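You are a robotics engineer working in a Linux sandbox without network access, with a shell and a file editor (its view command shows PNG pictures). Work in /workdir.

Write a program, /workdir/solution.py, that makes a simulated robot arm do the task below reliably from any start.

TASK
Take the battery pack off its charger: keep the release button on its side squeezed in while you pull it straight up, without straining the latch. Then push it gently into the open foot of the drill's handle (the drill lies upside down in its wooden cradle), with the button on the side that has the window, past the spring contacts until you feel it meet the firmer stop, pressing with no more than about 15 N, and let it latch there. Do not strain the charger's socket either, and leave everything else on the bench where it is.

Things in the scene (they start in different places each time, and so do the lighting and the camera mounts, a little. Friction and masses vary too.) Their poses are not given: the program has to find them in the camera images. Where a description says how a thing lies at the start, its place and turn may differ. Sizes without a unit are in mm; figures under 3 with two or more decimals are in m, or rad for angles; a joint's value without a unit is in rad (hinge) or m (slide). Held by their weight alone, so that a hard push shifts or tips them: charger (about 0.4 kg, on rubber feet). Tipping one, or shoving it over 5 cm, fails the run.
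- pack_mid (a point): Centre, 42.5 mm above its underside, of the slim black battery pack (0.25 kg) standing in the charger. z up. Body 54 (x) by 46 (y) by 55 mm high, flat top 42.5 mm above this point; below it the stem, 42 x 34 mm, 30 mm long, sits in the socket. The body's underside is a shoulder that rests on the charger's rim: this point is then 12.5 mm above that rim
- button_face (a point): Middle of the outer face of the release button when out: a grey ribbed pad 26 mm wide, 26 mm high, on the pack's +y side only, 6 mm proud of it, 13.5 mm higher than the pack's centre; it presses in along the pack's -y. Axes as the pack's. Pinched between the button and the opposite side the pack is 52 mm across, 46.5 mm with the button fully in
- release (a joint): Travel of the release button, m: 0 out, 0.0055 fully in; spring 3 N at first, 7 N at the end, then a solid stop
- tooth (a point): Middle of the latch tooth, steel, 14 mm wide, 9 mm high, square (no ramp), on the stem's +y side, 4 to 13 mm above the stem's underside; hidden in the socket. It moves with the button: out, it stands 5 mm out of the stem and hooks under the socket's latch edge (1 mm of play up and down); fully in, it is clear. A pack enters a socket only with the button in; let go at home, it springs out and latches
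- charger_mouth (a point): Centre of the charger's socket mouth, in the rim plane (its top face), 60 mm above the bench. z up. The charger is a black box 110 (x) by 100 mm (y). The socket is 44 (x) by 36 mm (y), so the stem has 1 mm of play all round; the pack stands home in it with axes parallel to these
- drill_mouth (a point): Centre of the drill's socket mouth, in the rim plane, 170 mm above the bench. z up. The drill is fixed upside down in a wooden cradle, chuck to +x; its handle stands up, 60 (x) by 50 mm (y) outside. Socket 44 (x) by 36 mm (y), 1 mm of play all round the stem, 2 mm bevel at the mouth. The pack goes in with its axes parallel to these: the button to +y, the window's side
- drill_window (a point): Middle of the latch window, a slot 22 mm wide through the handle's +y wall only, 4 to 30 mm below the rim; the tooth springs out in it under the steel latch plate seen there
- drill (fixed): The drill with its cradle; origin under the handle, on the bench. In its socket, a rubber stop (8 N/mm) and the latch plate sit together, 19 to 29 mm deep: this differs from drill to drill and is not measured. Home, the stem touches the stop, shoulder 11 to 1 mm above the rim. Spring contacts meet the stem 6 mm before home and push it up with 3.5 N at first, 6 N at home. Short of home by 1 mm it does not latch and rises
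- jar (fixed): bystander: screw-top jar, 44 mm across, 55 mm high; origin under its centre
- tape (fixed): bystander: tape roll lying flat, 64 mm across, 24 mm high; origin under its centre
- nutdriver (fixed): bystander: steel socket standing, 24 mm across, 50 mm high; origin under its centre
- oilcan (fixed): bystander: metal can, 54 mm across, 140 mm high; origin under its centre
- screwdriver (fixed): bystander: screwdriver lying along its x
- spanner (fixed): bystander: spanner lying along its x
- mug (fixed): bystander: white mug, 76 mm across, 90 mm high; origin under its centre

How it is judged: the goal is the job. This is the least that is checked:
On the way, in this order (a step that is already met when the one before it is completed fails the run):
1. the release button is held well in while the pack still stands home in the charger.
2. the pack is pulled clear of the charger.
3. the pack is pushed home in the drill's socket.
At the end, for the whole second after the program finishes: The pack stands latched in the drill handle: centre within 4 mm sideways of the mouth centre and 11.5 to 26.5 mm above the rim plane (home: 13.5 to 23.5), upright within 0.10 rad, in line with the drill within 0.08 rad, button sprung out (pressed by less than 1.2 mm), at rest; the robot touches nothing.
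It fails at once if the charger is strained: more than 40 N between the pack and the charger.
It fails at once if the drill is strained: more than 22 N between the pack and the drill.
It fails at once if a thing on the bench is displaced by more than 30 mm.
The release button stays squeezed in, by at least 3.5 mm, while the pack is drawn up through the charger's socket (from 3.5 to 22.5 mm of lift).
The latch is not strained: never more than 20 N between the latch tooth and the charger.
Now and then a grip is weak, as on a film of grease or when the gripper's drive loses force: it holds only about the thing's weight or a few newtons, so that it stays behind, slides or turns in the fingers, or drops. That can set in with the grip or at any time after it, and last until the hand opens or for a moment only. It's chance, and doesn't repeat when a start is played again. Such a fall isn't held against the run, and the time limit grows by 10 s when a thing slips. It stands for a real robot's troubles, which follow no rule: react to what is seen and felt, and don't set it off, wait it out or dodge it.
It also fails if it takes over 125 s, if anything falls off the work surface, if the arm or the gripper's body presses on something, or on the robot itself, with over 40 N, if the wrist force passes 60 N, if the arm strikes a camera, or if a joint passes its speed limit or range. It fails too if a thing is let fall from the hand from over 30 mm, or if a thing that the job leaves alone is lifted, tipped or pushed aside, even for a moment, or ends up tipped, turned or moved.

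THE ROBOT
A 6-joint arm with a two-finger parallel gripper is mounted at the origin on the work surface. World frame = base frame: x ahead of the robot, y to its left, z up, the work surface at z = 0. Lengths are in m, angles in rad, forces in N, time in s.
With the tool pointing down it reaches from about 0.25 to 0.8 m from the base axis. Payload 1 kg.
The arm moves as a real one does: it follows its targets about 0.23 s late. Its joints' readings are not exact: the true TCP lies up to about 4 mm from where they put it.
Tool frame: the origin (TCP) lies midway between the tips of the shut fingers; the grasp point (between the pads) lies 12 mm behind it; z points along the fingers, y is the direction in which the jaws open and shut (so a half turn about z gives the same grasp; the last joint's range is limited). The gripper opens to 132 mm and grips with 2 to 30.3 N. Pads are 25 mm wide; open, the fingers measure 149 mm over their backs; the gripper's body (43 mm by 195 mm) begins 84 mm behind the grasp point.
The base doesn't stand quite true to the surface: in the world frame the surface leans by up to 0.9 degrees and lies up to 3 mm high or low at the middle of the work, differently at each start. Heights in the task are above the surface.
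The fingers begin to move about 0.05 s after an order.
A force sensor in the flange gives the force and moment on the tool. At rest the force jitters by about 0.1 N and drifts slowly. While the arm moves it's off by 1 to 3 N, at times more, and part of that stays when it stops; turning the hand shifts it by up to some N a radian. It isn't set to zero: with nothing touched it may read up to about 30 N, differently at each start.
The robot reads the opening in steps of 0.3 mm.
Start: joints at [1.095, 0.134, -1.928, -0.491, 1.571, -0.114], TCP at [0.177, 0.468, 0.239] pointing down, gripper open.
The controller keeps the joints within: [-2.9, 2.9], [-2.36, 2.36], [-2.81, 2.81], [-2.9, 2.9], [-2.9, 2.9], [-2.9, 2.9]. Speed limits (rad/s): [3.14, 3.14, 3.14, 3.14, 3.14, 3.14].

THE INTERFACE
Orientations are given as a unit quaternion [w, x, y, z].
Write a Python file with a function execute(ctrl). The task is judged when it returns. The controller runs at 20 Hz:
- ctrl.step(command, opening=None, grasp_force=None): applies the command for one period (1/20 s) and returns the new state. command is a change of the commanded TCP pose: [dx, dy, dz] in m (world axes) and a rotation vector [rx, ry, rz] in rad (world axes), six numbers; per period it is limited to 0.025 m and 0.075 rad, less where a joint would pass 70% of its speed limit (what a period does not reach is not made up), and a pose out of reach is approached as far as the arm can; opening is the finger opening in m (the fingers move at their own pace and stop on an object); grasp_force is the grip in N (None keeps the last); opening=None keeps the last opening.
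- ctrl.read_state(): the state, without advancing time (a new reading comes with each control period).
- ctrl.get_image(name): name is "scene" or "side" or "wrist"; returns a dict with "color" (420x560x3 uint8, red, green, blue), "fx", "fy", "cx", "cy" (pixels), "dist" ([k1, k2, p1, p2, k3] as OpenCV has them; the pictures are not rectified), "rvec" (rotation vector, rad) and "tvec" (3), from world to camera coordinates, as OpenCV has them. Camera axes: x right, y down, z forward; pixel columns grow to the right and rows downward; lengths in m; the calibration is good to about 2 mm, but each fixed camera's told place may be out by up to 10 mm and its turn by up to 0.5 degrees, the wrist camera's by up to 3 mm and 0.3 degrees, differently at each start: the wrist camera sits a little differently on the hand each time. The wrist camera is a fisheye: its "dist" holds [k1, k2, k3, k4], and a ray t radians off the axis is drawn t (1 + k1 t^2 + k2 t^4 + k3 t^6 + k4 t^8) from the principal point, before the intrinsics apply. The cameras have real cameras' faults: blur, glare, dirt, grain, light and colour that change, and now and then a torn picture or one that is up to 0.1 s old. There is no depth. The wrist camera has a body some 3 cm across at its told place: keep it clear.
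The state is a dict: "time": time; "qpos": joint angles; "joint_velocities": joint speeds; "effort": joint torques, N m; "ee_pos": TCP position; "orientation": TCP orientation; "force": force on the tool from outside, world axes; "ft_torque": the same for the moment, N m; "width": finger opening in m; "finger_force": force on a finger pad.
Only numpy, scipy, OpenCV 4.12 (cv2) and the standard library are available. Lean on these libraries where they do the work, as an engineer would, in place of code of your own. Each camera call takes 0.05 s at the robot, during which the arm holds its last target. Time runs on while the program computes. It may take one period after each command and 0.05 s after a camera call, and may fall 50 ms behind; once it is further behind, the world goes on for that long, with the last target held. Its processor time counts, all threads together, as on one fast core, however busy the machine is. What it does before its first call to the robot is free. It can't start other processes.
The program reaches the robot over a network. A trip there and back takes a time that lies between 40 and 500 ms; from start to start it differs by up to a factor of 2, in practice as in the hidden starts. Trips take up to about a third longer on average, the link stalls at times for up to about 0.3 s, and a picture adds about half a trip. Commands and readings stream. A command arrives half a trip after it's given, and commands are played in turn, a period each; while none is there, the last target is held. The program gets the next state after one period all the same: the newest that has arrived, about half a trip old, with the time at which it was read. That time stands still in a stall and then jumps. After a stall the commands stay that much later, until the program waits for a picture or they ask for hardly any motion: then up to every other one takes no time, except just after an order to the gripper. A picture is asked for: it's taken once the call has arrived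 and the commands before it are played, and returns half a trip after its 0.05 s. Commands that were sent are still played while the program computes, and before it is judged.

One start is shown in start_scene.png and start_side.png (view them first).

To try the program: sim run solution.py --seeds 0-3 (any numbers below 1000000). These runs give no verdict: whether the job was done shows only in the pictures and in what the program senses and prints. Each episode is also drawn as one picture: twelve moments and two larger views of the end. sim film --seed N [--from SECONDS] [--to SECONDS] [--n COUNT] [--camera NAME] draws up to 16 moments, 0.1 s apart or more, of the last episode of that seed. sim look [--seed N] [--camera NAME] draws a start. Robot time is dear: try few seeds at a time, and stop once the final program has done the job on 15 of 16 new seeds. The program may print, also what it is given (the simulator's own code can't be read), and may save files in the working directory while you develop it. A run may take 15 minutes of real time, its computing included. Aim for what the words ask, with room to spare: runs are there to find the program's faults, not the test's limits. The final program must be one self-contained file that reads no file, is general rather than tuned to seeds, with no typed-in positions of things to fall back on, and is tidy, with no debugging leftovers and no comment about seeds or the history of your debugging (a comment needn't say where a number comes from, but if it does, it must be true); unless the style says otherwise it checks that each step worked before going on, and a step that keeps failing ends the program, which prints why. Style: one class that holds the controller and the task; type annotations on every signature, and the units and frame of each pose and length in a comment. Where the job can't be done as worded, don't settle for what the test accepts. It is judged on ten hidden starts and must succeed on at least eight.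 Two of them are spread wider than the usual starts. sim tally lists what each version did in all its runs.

View /workdir/start_scene.png

View /workdir/start_side.png

```bash
cd /workdir; ls -la; sim --help; nproc; python3 -V; python3 -c "import matplotlib; print(matplotlib.__version__)"
```

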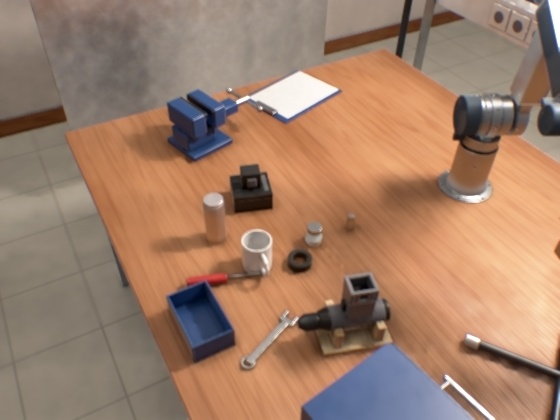

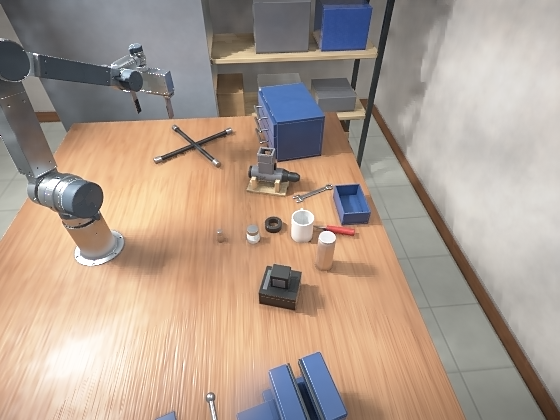

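```text
total 560
drwxr-xr-x  3 agent agent   4096 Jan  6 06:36 .
drwxr-xr-x 23 root  root    4096 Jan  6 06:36 ..
drwxr-xr-x  2 agent agent   4096 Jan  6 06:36 pics
-rw-r--r--  1 agent agent 266595 Jan  1  1970 start_scene.png
-rw-r--r--  1 agent agent 287013 Jan  1  1970 start_side.png
usage: sim [-h] {run,look,film,tally} ...

positional arguments:
  {run,look,film,tally}

options:
  -h, --help            show this help message and exit
4
Python 3.13.15
Traceback (most recent call last):
  File "<string>", line 1, in <module>
    import matplotlib; print(matplotlib.__version__)
    ^^^^^^^^^^^^^^^^^
ModuleNotFoundError: No module named 'matplotlib'
```

```bash
cd /workdir; sim run --help; sim look --help; sim film --help; sim tally; ls pics; for s in 0 1 2 3 4 5; do sim look --seed $s; done; ls pics
```

```text
usage: sim run [-h] [--seeds SEEDS] [--film] program

positional arguments:
  program

options:
  -h, --help     show this help message and exit
  --seeds SEEDS
  --film
usage: sim look [-h] [--seed SEED] [--camera CAMERA]

options:
  -h, --help       show this help message and exit
  --seed SEED
  --camera CAMERA
usage: sim film [-h] [--seed SEED] [--from START] [--to STOP] [--n N]
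                [--camera CAMERA]

options:
  -h, --help       show this help message and exit
  --seed SEED
  --from START
  --to STOP
  --n N
  --camera CAMERA
no runs yet
picture: /workdir/pics/look_1.png
picture: /workdir/pics/look_2.png
picture: /workdir/pics/look_3.png
picture: /workdir/pics/look_4.png
picture: /workdir/pics/look_5.png
picture: /workdir/pics/look_6.png
look_1.png
look_2.png
look_3.png
look_4.png
look_5.png
look_6.png
```

```bash
cd /workdir; python3 -c "
import cv2,numpy as np
ims=[cv2.imread(f'pics/look_{i}.png') for i in range(1,7)]
print([i.shape for i in ims])
cv2.imwrite('m.png',np.vstack([np.hstack(ims[:3]),np.hstack(ims[3:])]) if ims[0].shape[1]<700 else np.vstack(ims))
"
```

View /workdir/m.png

```text
[(420, 560, 3), (420, 560, 3), (420, 560, 3), (420, 560, 3), (420, 560, 3), (420, 560, 3)]
```

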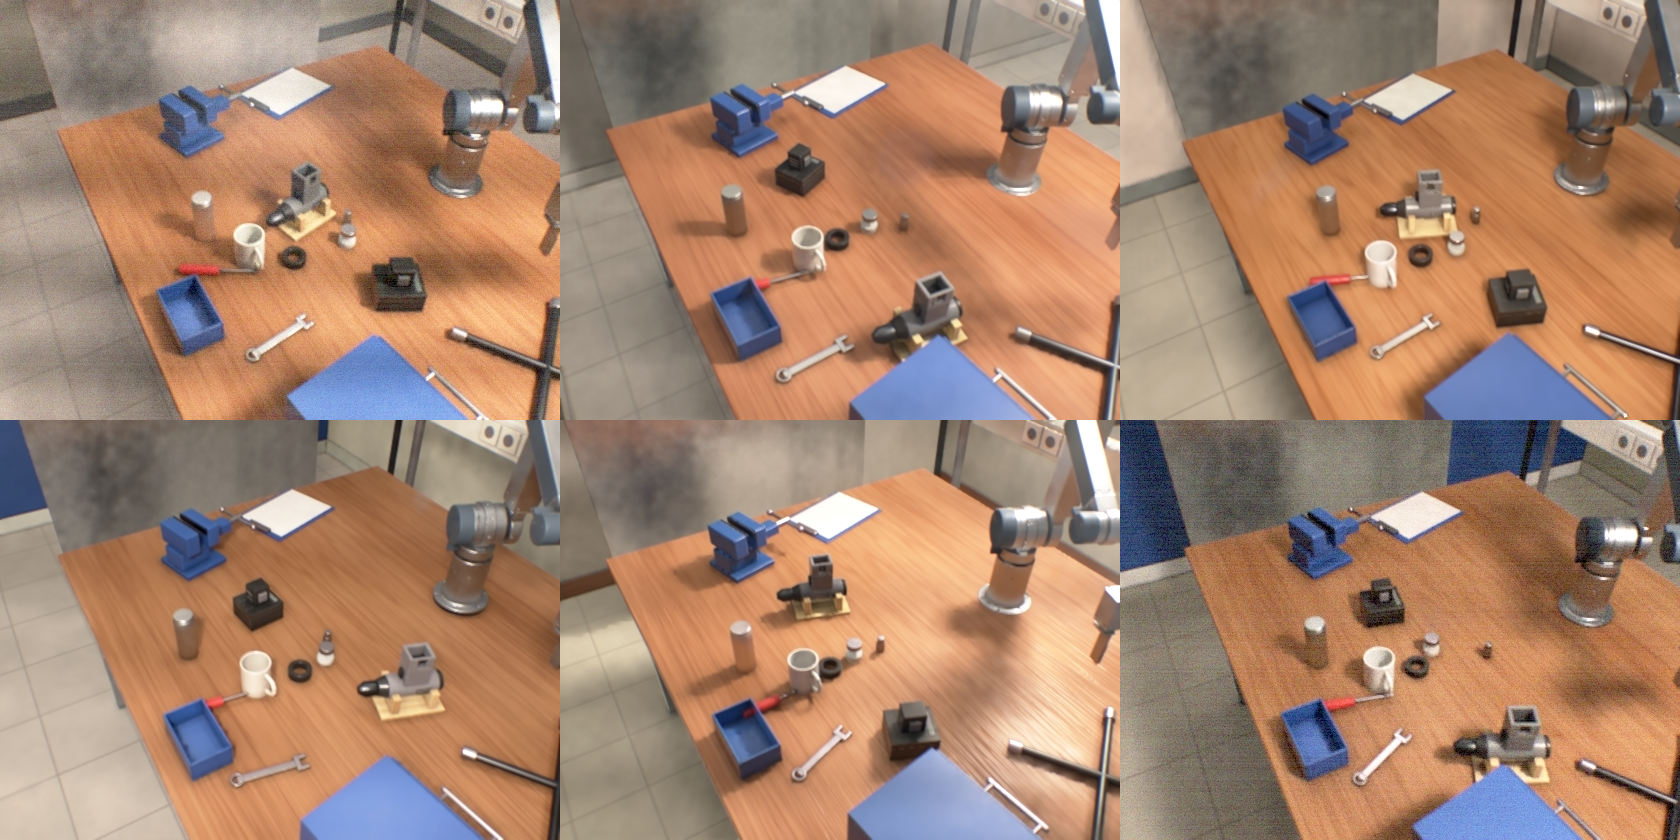

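```bash
cd /workdir; mkdir -p data; cat > probe.py <<'E'
import numpy as np, cv2, pickle, time
from scipy.spatial.transform import Rotation as Ro
def execute(ctrl):
    np.set_printoptions(precision=4,suppress=True)
    s=ctrl.read_state(); print(s)
    out=[]
    def snap(n):
        im=ctrl.get_image(n); s=ctrl.read_state()
        R=cv2.Rodrigues(np.array(im['rvec'],float))[0]; C=-R.T@np.array(im['tvec'])
        print(n,{k:v for k,v in im.items() if k!='color'},C,s['time'])
        if n=='wrist':
            Rt=Ro.from_quat(np.roll(s['orientation'],-1)).as_matrix()
            print(' in tool',Rt.T@(C-s['ee_pos']),'\n',Rt.T@R.T, '\n Rt',Rt, s['ee_pos'],s['qpos'])
        out.append((n,im,s))
    for n in ['scene','side','wrist']: snap(n)
    p=np.array(s['ee_pos']); R=Ro.from_quat(np.roll(s['orientation'],-1))
    log=[]
    def go(p1,R1,n):
        nonlocal p,R
        d=(R1*R.inv()).as_rotvec(); u=np.linspace(0,1,n+1); u=3*u**2-2*u**3
        for du in np.diff(u):
            log.append(ctrl.step(np.r_[(p1-p)*du,d*du]))
        p,R=p1,R1
        for i in range(16): log.append(ctrl.step(np.zeros(6)))
    go(np.array([.177,.468,.36]),R,15)
    go(np.array([.42,.2,.36]),R,40); snap('wrist')
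    go(np.array([.42,0,.36]),R,30); snap('wrist')
    go(np.array([.42,-.2,.36]),R,30); snap('wrist')
    pickle.dump((out,log),open('data/probe0.pkl','wb'))
E
sim run probe.py --seeds 0; python3 -c "
import pickle,cv2,numpy as np
o,l=pickle.load(open('data/probe0.pkl','rb'))
ims=[x[1]['color'][...,::-1] for x in o]
cv2.imwrite('m.png',np.vstack([np.hstack(ims[:3]),np.hstack(ims[3:])]))
np.set_printoptions(precision=4,suppress=True,linewidth=200)
for s in l[:90]: print(round(s['time'],3),s['ee_pos'],s['force'],s['ft_torque'])
"
```

View /workdir/m.png

```text
seed 0: ran (14.5 s)
  peaks (forces smoothed over 0.04 s; joint_speed as a share of its limit): {'wrist_N': 0.77, 'joint_speed': 0.2}
  printed:
    {'time': 0.0, 'qpos': array([ 1.0952,  0.1345, -1.9293, -0.4906,  1.5708, -0.1138]), 'joint_velocities': array([ 0.0001, -0.0004, -0.0003,  0.0005, -0.0008, -0.    ]), 'effort': array([ -0.0227, -17.1185,   9.5017,  -1.9294,  -0.0027,   0.002 ]), 'ee_pos': array([0.1767, 0.4671, 0.2376]), 'orientation': array([ 0.0005,  0.8228,  0.5684, -0.001 ]), 'force': array([  8.1543,  15.2411, -25.5013]), 'ft_torque': array([ 0.3762, -0.4808, -0.1655]), 'finger_force': 0.0, 'width': 0.131706}
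    scene {'fx': 529.1999999999999, 'fy': 529.1999999999999, 'cx': 271.71250000000003, 'cy': 216.76250000000002, 'dist': array([0.0177, 0.    , 0.    , 0.    , 0.    ]), 'rvec': array([ 0.6642,  2.6336, -1.1106]), 'tvec': array([ 0.5439, -0.1028,  1.6175])} [1.0833 0.814  1.0424] 0.4833
    side {'fx': 347.6375, 'fy': 347.6375, 'cx': 282.3, 'cy': 216.23749999999998, 'dist': array([0.0292, 0.    , 0.    , 0.    , 0.    ]), 'rvec': array([ 2.3444, -0.1072,  0.0471]), 'tvec': array([-0.6306,  0.1017,  1.2052])} [ 0.554  -0.8439  0.9174] 1.2583
    wrist {'fx': 366.8875, 'fy': 366.625, 'cx': 279.5, 'cy': 209.5, 'dist': array([-0.012,  0.   ,  0.   ,  0.   ]), 'rvec': array([-2.8383,  0.5172,  0.068 ]), 'tvec': array([-0.011 ,  0.4493,  0.5267])} [0.2113 0.5291 0.3935] 1.9
     in tool [ 0.0699  0.0104 -0.156 ] 
     [[ 0.0013 -0.967  -0.2549]
     [ 1.      0.0013  0.0003]
     [ 0.     -0.2549  0.967 ]] 
     Rt [[ 0.354   0.9353 -0.0011]
     [ 0.9353 -0.354  -0.002 ]
     [-0.0023 -0.0003 -1.    ]] [0.1767 0.4671 0.2376] [ 1.0952  0.1345 -1.9293 -0.4906  1.5708 -0.1138]
    wrist {'fx': 366.8875, 'fy': 366.625, 'cx': 279.5, 'cy': 209.5, 'dist': array([-0.012,  0.   ,  0.   ,  0.   ]), 'rvec': array([-2.8406,  0.5172,  0.067 ]), 'tvec': array([-0.3329,  0.2606,  0.6033])} [0.4546 0.2623 0.517 ] 6.9917
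     in tool [ 0.0699  0.0102 -0.1561] 
     [[ 0.0015 -0.967  -0.2549]
     [ 1.      0.0015  0.0004]
     [ 0.     -0.2549  0.967 ]] 
     Rt [[ 0.3539  0.9353  0.    ]
     [ 0.9353 -0.3539  0.    ]
     [ 0.      0.     -1.    ]] [0.4203 0.2005 0.3609] [ 0.323  -0.0643 -1.7452 -0.1101  1.5708 -0.886 ]
    wrist {'fx': 366.8875, 'fy': 366.625, 'cx': 279.5, 'cy': 209.5, 'dist': array([-0.012,  0.   ,  0.   ,  0.   ]), 'rvec': array([-2.8407,  0.5172,  0.0669]), 'tvec': array([-0.4036,  0.0796,  0.5556])} [0.4547 0.0623 0.517 ] 9.975
     in tool [ 0.07    0.0103 -0.1561] 
     [[ 0.0015 -0.967  -0.2548]
     [ 1.      0.0015  0.0004]
     [-0.     -0.2548  0.967 ]] 
     Rt [[ 0.3539  0.9353  0.0001]
     [ 0.9353 -0.3539 -0.    ]
     [ 0.      0.0001 -1.    ]] [0.4203 0.0005 0.3609] [-0.1342 -0.1932 -1.8559 -0.0919  1.5708 -1.3433]
    wrist {'fx': 366.8875, 'fy': 366.625, 'cx': 279.5, 'cy': 209.5, 'dist': array([-0.012,  0.   ,  0.   ,  0.   ]), 'rvec': array([-2.8409,  0.5174,  0.067 ]), 'tvec': array([-0.474 , -0.1012,  0.508 ])} [ 0.4547 -0.1377  0.517 ] 12.9917
     in tool [ 0.07    0.0103 -0.1561] 
     [[ 0.0015 -0.967  -0.2548]
     [ 1.      0.0014  0.0003]
     [ 0.     -0.2548  0.967 ]] 
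     Rt [[ 0.3539  0.9353  0.0001]
     [ 0.9353 -0.3539  0.0002]
     [ 0.0003  0.     -1.    ]] [ 0.4203 -0.1994  0.3609] [-0.5655 -0.0656 -1.7463 -0.1099  1.5711 -1.7745]
seed 0 drawn, picture: /workdir/pics/film_1_0.png
1 run
1.95 [0.1767 0.4671 0.2376] [  8.5034  15.3354 -25.3073] [ 0.3678 -0.4887 -0.1664]
1.983 [0.1767 0.4671 0.2376] [  8.3801  14.9782 -25.6157] [ 0.3587 -0.4868 -0.1631]
2.033 [0.1767 0.4671 0.2376] [  8.4518  15.3532 -25.43  ] [ 0.3866 -0.4859 -0.1683]
2.083 [0.1767 0.4671 0.2376] [  8.247   14.925  -25.2848] [ 0.3683 -0.4683 -0.1697]
2.167 [0.1767 0.4671 0.2376] [  8.132   15.2409 -25.5443] [ 0.3787 -0.4851 -0.1694]
2.208 [0.1767 0.4671 0.2376] [  7.8876  15.4116 -25.4656] [ 0.3681 -0.493  -0.1738]
2.233 [0.1767 0.4671 0.2376] [  8.2013  15.4502 -25.6731] [ 0.3788 -0.4938 -0.1644]
2.283 [0.1767 0.4671 0.2376] [  8.1047  14.9827 -25.5458] [ 0.374  -0.4777 -0.1612]
2.383 [0.1767 0.4671 0.2376] [  8.3446  15.2901 -25.6976] [ 0.3752 -0.4891 -0.1866]
2.433 [0.1767 0.4671 0.2376] [  8.1008  15.1538 -25.5111] [ 0.3751 -0.4767 -0.163 ]
2.442 [0.1767 0.4671 0.2376] [  8.1482  15.3519 -25.5314] [ 0.3766 -0.4786 -0.1598]
2.483 [0.1767 0.4671 0.2377] [  8.2045  15.0571 -25.8991] [ 0.3803 -0.477  -0.1687]
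2.533 [0.1765 0.4666 0.238 ] [  7.3431  15.2135 -25.7542] [ 0.3765 -0.4587 -0.1706]
2.583 [0.1761 0.466  0.2396] [  8.6549  15.5841 -26.7128] [ 0.3698 -0.493  -0.1468]
2.633 [0.1762 0.466  0.2437] [  8.119   15.2204 -26.9878] [ 0.3679 -0.5117 -0.1649]
2.717 [0.1765 0.4667 0.2549] [  7.7824  16.7598 -27.6333] [ 0.3953 -0.4717 -0.1829]
2.767 [0.1767 0.4671 0.2636] [  8.4548  16.7172 -27.4182] [ 0.3913 -0.4679 -0.1655]
2.833 [0.177  0.4675 0.2764] [  8.2191  15.9023 -26.5668] [ 0.4071 -0.4999 -0.1518]
2.883 [0.1771 0.4678 0.2868] [  8.3017  14.9046 -26.1124] [ 0.3779 -0.4991 -0.1628]
2.933 [0.1774 0.4685 0.297 ] [  8.652   16.2057 -25.3594] [ 0.3977 -0.4849 -0.1825]
2.983 [0.1776 0.4687 0.3054] [  7.7048  15.3627 -25.7623] [ 0.3714 -0.4469 -0.1495]
3.025 [0.1774 0.4684 0.3115] [  8.1628  14.662  -25.9409] [ 0.3693 -0.4809 -0.1777]
3.033 [0.1774 0.4683 0.3127] [  8.7818  15.1537 -26.0512] [ 0.3698 -0.4804 -0.1623]
3.083 [0.1772 0.4681 0.3204] [  8.2831  15.9351 -26.3738] [ 0.3676 -0.4798 -0.1703]
3.133 [0.1773 0.4682 0.3289] [  7.6616  14.8063 -26.5117] [ 0.3354 -0.493  -0.1495]
3.217 [0.1775 0.4687 0.3425] [  7.8402  15.0361 -24.8677] [ 0.3841 -0.4614 -0.1663]
3.283 [0.1777 0.4689 0.3507] [  7.6617  15.5809 -25.4636] [ 0.3703 -0.4702 -0.1786]
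3.333 [0.1776 0.4689 0.3546] [  7.8866  15.5244 -25.8624] [ 0.3728 -0.4687 -0.1708]
3.375 [0.1776 0.4687 0.3565] [  7.4156  14.8323 -25.9428] [ 0.3755 -0.4551 -0.1761]
3.408 [0.1775 0.4686 0.3574] [  6.911   15.2595 -26.0344] [ 0.38   -0.4454 -0.1756]
3.458 [0.1774 0.4684 0.3582] [  7.1584  15.9376 -25.6178] [ 0.3808 -0.4492 -0.173 ]
3.533 [0.1773 0.4682 0.3589] [  7.3941  16.3844 -26.2494] [ 0.3874 -0.4587 -0.178 ]
3.583 [0.1773 0.4682 0.3593] [  7.3174  15.7023 -26.1127] [ 0.4038 -0.4519 -0.1757]
3.608 [0.1773 0.4683 0.3595] [  7.0676  15.8108 -26.8038] [ 0.3908 -0.4607 -0.1868]
3.625 [0.1773 0.4683 0.3596] [  7.3548  15.5158 -26.6602] [ 0.3811 -0.4633 -0.1793]
3.675 [0.1773 0.4683 0.3599] [  7.3574  15.9398 -26.6338] [ 0.3889 -0.465  -0.1702]
3.775 [0.1774 0.4683 0.3604] [  7.4575  15.5204 -26.6507] [ 0.3743 -0.4649 -0.1636]
3.825 [0.1774 0.4684 0.3605] [  7.2746  15.3452 -26.6148] [ 0.3732 -0.4417 -0.1809]
3.842 [0.1774 0.4684 0.3605] [  7.369   15.232  -26.6589] [ 0.3725 -0.458  -0.1695]
3.883 [0.1774 0.4684 0.3606] [  7.5917  15.2232 -26.5226] [ 0.3687 -0.4622 -0.1558]
3.933 [0.1774 0.4684 0.3607] [  7.2828  15.4632 -27.    ] [ 0.3791 -0.4638 -0.1638]
4.008 [0.1774 0.4684 0.3608] [  7.5681  15.8032 -26.4879] [ 0.3758 -0.4576 -0.1622]
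4.058 [0.1774 0.4684 0.3608] [  7.4314  15.8078 -26.3066] [ 0.3891 -0.4609 -0.1789]
4.117 [0.1773 0.4683 0.3612] [  7.8539  15.1891 -26.5105] [ 0.3696 -0.466  -0.156 ]
4.167 [0.1776 0.4681 0.3619] [  7.0022  15.8612 -26.573 ] [ 0.4106 -0.4518 -0.1679]
4.217 [0.1789 0.4672 0.363 ] [  8.2849  16.0061 -25.4308] [ 0.4156 -0.4636 -0.1851]
4.267 [0.181  0.4652 0.3637] [  7.7237  15.5018 -25.816 ] [ 0.3801 -0.4653 -0.1592]
4.3 [0.1828 0.4632 0.3636] [  7.8787  15.8099 -26.1963] [ 0.3927 -0.4749 -0.1687]
4.308 [0.1833 0.4626 0.3635] [  7.5821  15.7951 -26.8381] [ 0.3797 -0.4677 -0.1799]
4.358 [0.1864 0.4589 0.3629] [  7.1008  15.7206 -26.6711] [ 0.3668 -0.4288 -0.1545]
4.408 [0.1901 0.4546 0.3622] [  6.8998  16.7399 -26.0928] [ 0.4023 -0.4375 -0.1638]
4.525 [0.2009 0.4429 0.3615] [  7.5315  16.3639 -25.5213] [ 0.3847 -0.4542 -0.1543]
4.533 [0.2017 0.4419 0.3615] [  7.5607  16.5634 -26.2125] [ 0.4113 -0.4507 -0.1789]
4.575 [0.2064 0.4368 0.3615] [  7.3232  16.2057 -26.5767] [ 0.4112 -0.4378 -0.1934]
4.625 [0.2126 0.4303 0.3615] [  7.673   15.2494 -25.8012] [ 0.3902 -0.4676 -0.1871]
4.717 [0.2252 0.4169 0.3617] [  7.2537  15.5874 -25.5242] [ 0.4127 -0.4474 -0.1664]
4.767 [0.2325 0.4088 0.3618] [  6.4212  15.0438 -25.6082] [ 0.4022 -0.4301 -0.1525]
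4.767 [0.2325 0.4088 0.3618] [  6.4212  15.0438 -25.6082] [ 0.4022 -0.4301 -0.1525]
4.8 [0.2377 0.4032 0.3618] [  7.1868  15.8367 -26.2608] [ 0.4085 -0.4345 -0.1921]
4.85 [0.2457 0.3945 0.3618] [  7.6032  14.7928 -26.3899] [ 0.3697 -0.4645 -0.1667]
4.967 [0.2653 0.373  0.3618] [  7.5591  15.5553 -25.1295] [ 0.3758 -0.4395 -0.1768]
5.033 [0.277  0.3601 0.3618] [  8.3587  15.4447 -25.6617] [ 0.3752 -0.472  -0.1684]
5.083 [0.2859 0.3504 0.3618] [  7.3913  16.1289 -26.5248] [ 0.4054 -0.4634 -0.1718]
5.117 [0.2919 0.3438 0.3619] [  6.802   15.5492 -26.0585] [ 0.3698 -0.4572 -0.162 ]
5.125 [0.2934 0.3421 0.3618] [  6.4139  15.4757 -26.5096] [ 0.3693 -0.4587 -0.1589]
5.175 [0.3024 0.3323 0.3619] [  6.7633  14.494  -26.0373] [ 0.3876 -0.4411 -0.1521]
5.225 [0.3113 0.3224 0.3618] [  8.6582  15.2124 -25.6325] [ 0.392  -0.4587 -0.1586]
5.333 [0.3305 0.3012 0.3618] [  7.1556  15.793  -26.0013] [ 0.3874 -0.4351 -0.1797]
5.375 [0.3376 0.2932 0.3618] [  7.6674  16.2911 -25.6448] [ 0.4017 -0.4766 -0.1746]
5.425 [0.3457 0.2836 0.3618] [  7.549   15.3044 -26.0972] [ 0.3651 -0.4682 -0.1549]
5.467 [0.352  0.2757 0.3618] [  7.1361  16.195  -25.4738] [ 0.3959 -0.4648 -0.1826]
5.5 [0.3569 0.2695 0.3618] [  6.9637  15.2888 -25.9474] [ 0.39   -0.4755 -0.1802]
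5.55 [0.3639 0.2605 0.3614] [  7.5997  16.502  -24.3605] [ 0.4084 -0.4472 -0.1805]
5.617 [0.3732 0.2495 0.3612] [  6.9021  15.7815 -25.4446] [ 0.3546 -0.4668 -0.1658]
5.667 [0.3799 0.2418 0.3612] [  9.2209  15.5495 -24.8636] [ 0.3612 -0.5163 -0.1895]
5.725 [0.3872 0.2335 0.3612] [  8.9343  14.7815 -24.4923] [ 0.3672 -0.4955 -0.1792]
5.775 [0.3925 0.2274 0.3611] [  7.6674  15.1591 -25.7052] [ 0.3718 -0.4807 -0.1655]
5.842 [0.3985 0.2205 0.361 ] [  8.6895  15.1436 -25.8681] [ 0.3676 -0.4681 -0.1802]
5.892 [0.4029 0.2161 0.3611] [  7.7192  14.6002 -25.5503] [ 0.3468 -0.4824 -0.1467]
5.933 [0.4064 0.2129 0.3612] [  8.3252  15.9409 -25.694 ] [ 0.3716 -0.4889 -0.1814]
5.95 [0.4077 0.2117 0.3612] [  8.6     15.4301 -25.6952] [ 0.3738 -0.4861 -0.177 ]
6.0 [0.4113 0.2085 0.3612] [  8.6354  16.4157 -25.6651] [ 0.3842 -0.4976 -0.1727]
6.067 [0.4148 0.2052 0.361 ] [  8.0662  16.1574 -25.5658] [ 0.3854 -0.495  -0.1635]
6.117 [0.4166 0.2035 0.3608] [  7.6713  15.8702 -26.3668] [ 0.3771 -0.4921 -0.1604]
6.167 [0.4178 0.2024 0.3608] [  7.6256  15.8138 -25.5111] [ 0.3921 -0.4734 -0.1692]
6.208 [0.4185 0.2018 0.3607] [  7.9648  15.1992 -25.9173] [ 0.368  -0.4912 -0.1638]
6.258 [0.419  0.2014 0.3608] [  7.7402  15.3718 -26.1802] [ 0.3343 -0.4874 -0.1841]
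7.042 [0.4202 0.2005 0.3609] [  7.4572  16.3901 -25.6912] [ 0.3995 -0.4484 -0.1589]
7.092 [0.4203 0.2005 0.3609] [  7.149   16.3184 -25.9943] [ 0.3864 -0.4626 -0.1637]
7.125 [0.4203 0.2005 0.3609] [  7.3145  15.8193 -25.8619] [ 0.4113 -0.4626 -0.1902]
```

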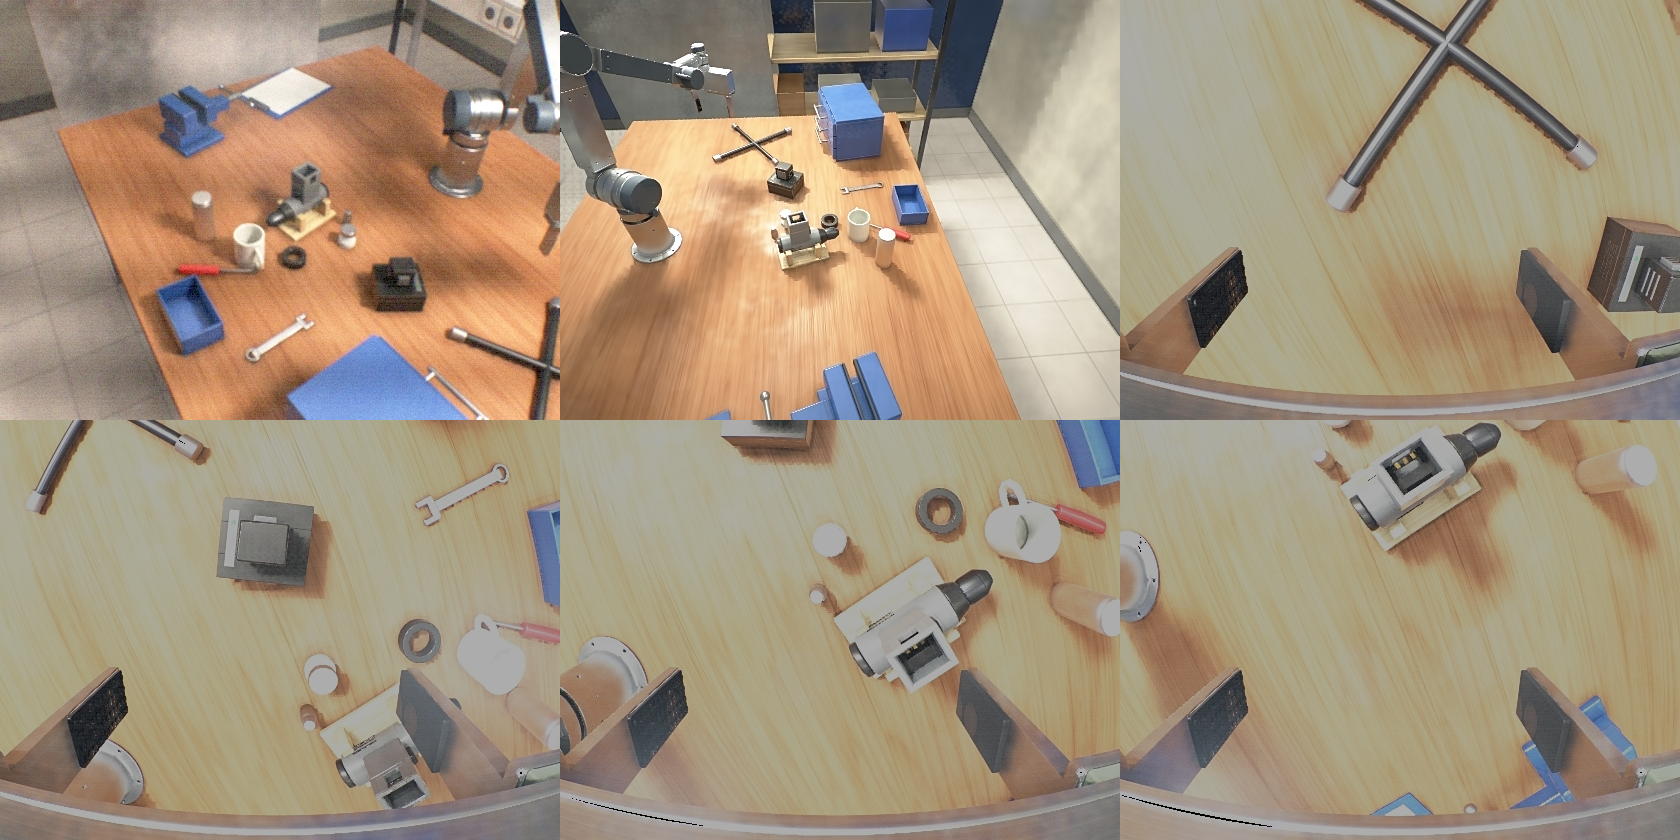

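```bash
cd /workdir; cat > util.py <<'E'
import numpy as np, cv2, pickle
def proj(im,P):
    R=cv2.Rodrigues(np.array(im['rvec'],float))[0]; Q=P@R.T+np.array(im['tvec'])
    x=Q[...,0]/Q[...,2]; y=Q[...,1]/Q[...,2]; r=np.hypot(x,y)+1e-12; d=im['dist']
    if len(d)==4:
        t=np.arctan(r); s=t*(1+d[0]*t*t)/r
    else: s=1+d[0]*r*r
    return np.stack([im['fx']*x*s+im['cx'],im['fy']*y*s+im['cy']],-1)
def rect(im,z,x0,x1,y0,y1,res):
    X,Y=np.meshgrid(np.arange(x0,x1,res),np.arange(y1,y0,-res))
    uv=proj(im,np.stack([X,Y,X*0+z],-1)).astype(np.float32)
    return cv2.remap(im['color'],uv[...,0],uv[...,1],cv2.INTER_CUBIC)
def sheet(ims,n,f='m.png'):
    ims=list(ims)
    while len(ims)%n: ims.append(ims[0]*0)
    cv2.imwrite(f,np.vstack([np.hstack(ims[i:i+n]) for i in range(0,len(ims),n)])[...,::-1])
E
python3 -c "
from util import *
o,l=pickle.load(open('data/probe0.pkl','rb'))
sheet([rect(o[3][1],.115,.35,.55,.12,.32,.0004),rect(o[4][1],.17,.38,.58,-.2,0,.0004),rect(o[5][1],.17,.38,.58,-.2,0,.0004),rect(o[2][1],.06,.35,.55,.12,.32,.0004),rect(o[0][1],.17,.38,.58,-.2,0,.0004),rect(o[1][1],.17,.38,.58,-.2,0,.0004)],3)
"
for s in $(seq 6 29); do sim look --seed $s --camera side >/dev/null; done; python3 -c "
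from util import *
sheet([cv2.resize(cv2.imread(f'pics/look_{i}.png')[100:350,140:420,::-1],None,fx=1.15,fy=1.15) for i in range(7,31)],6,'m2.png')"
```

View /workdir/m.png

View /workdir/m2.png

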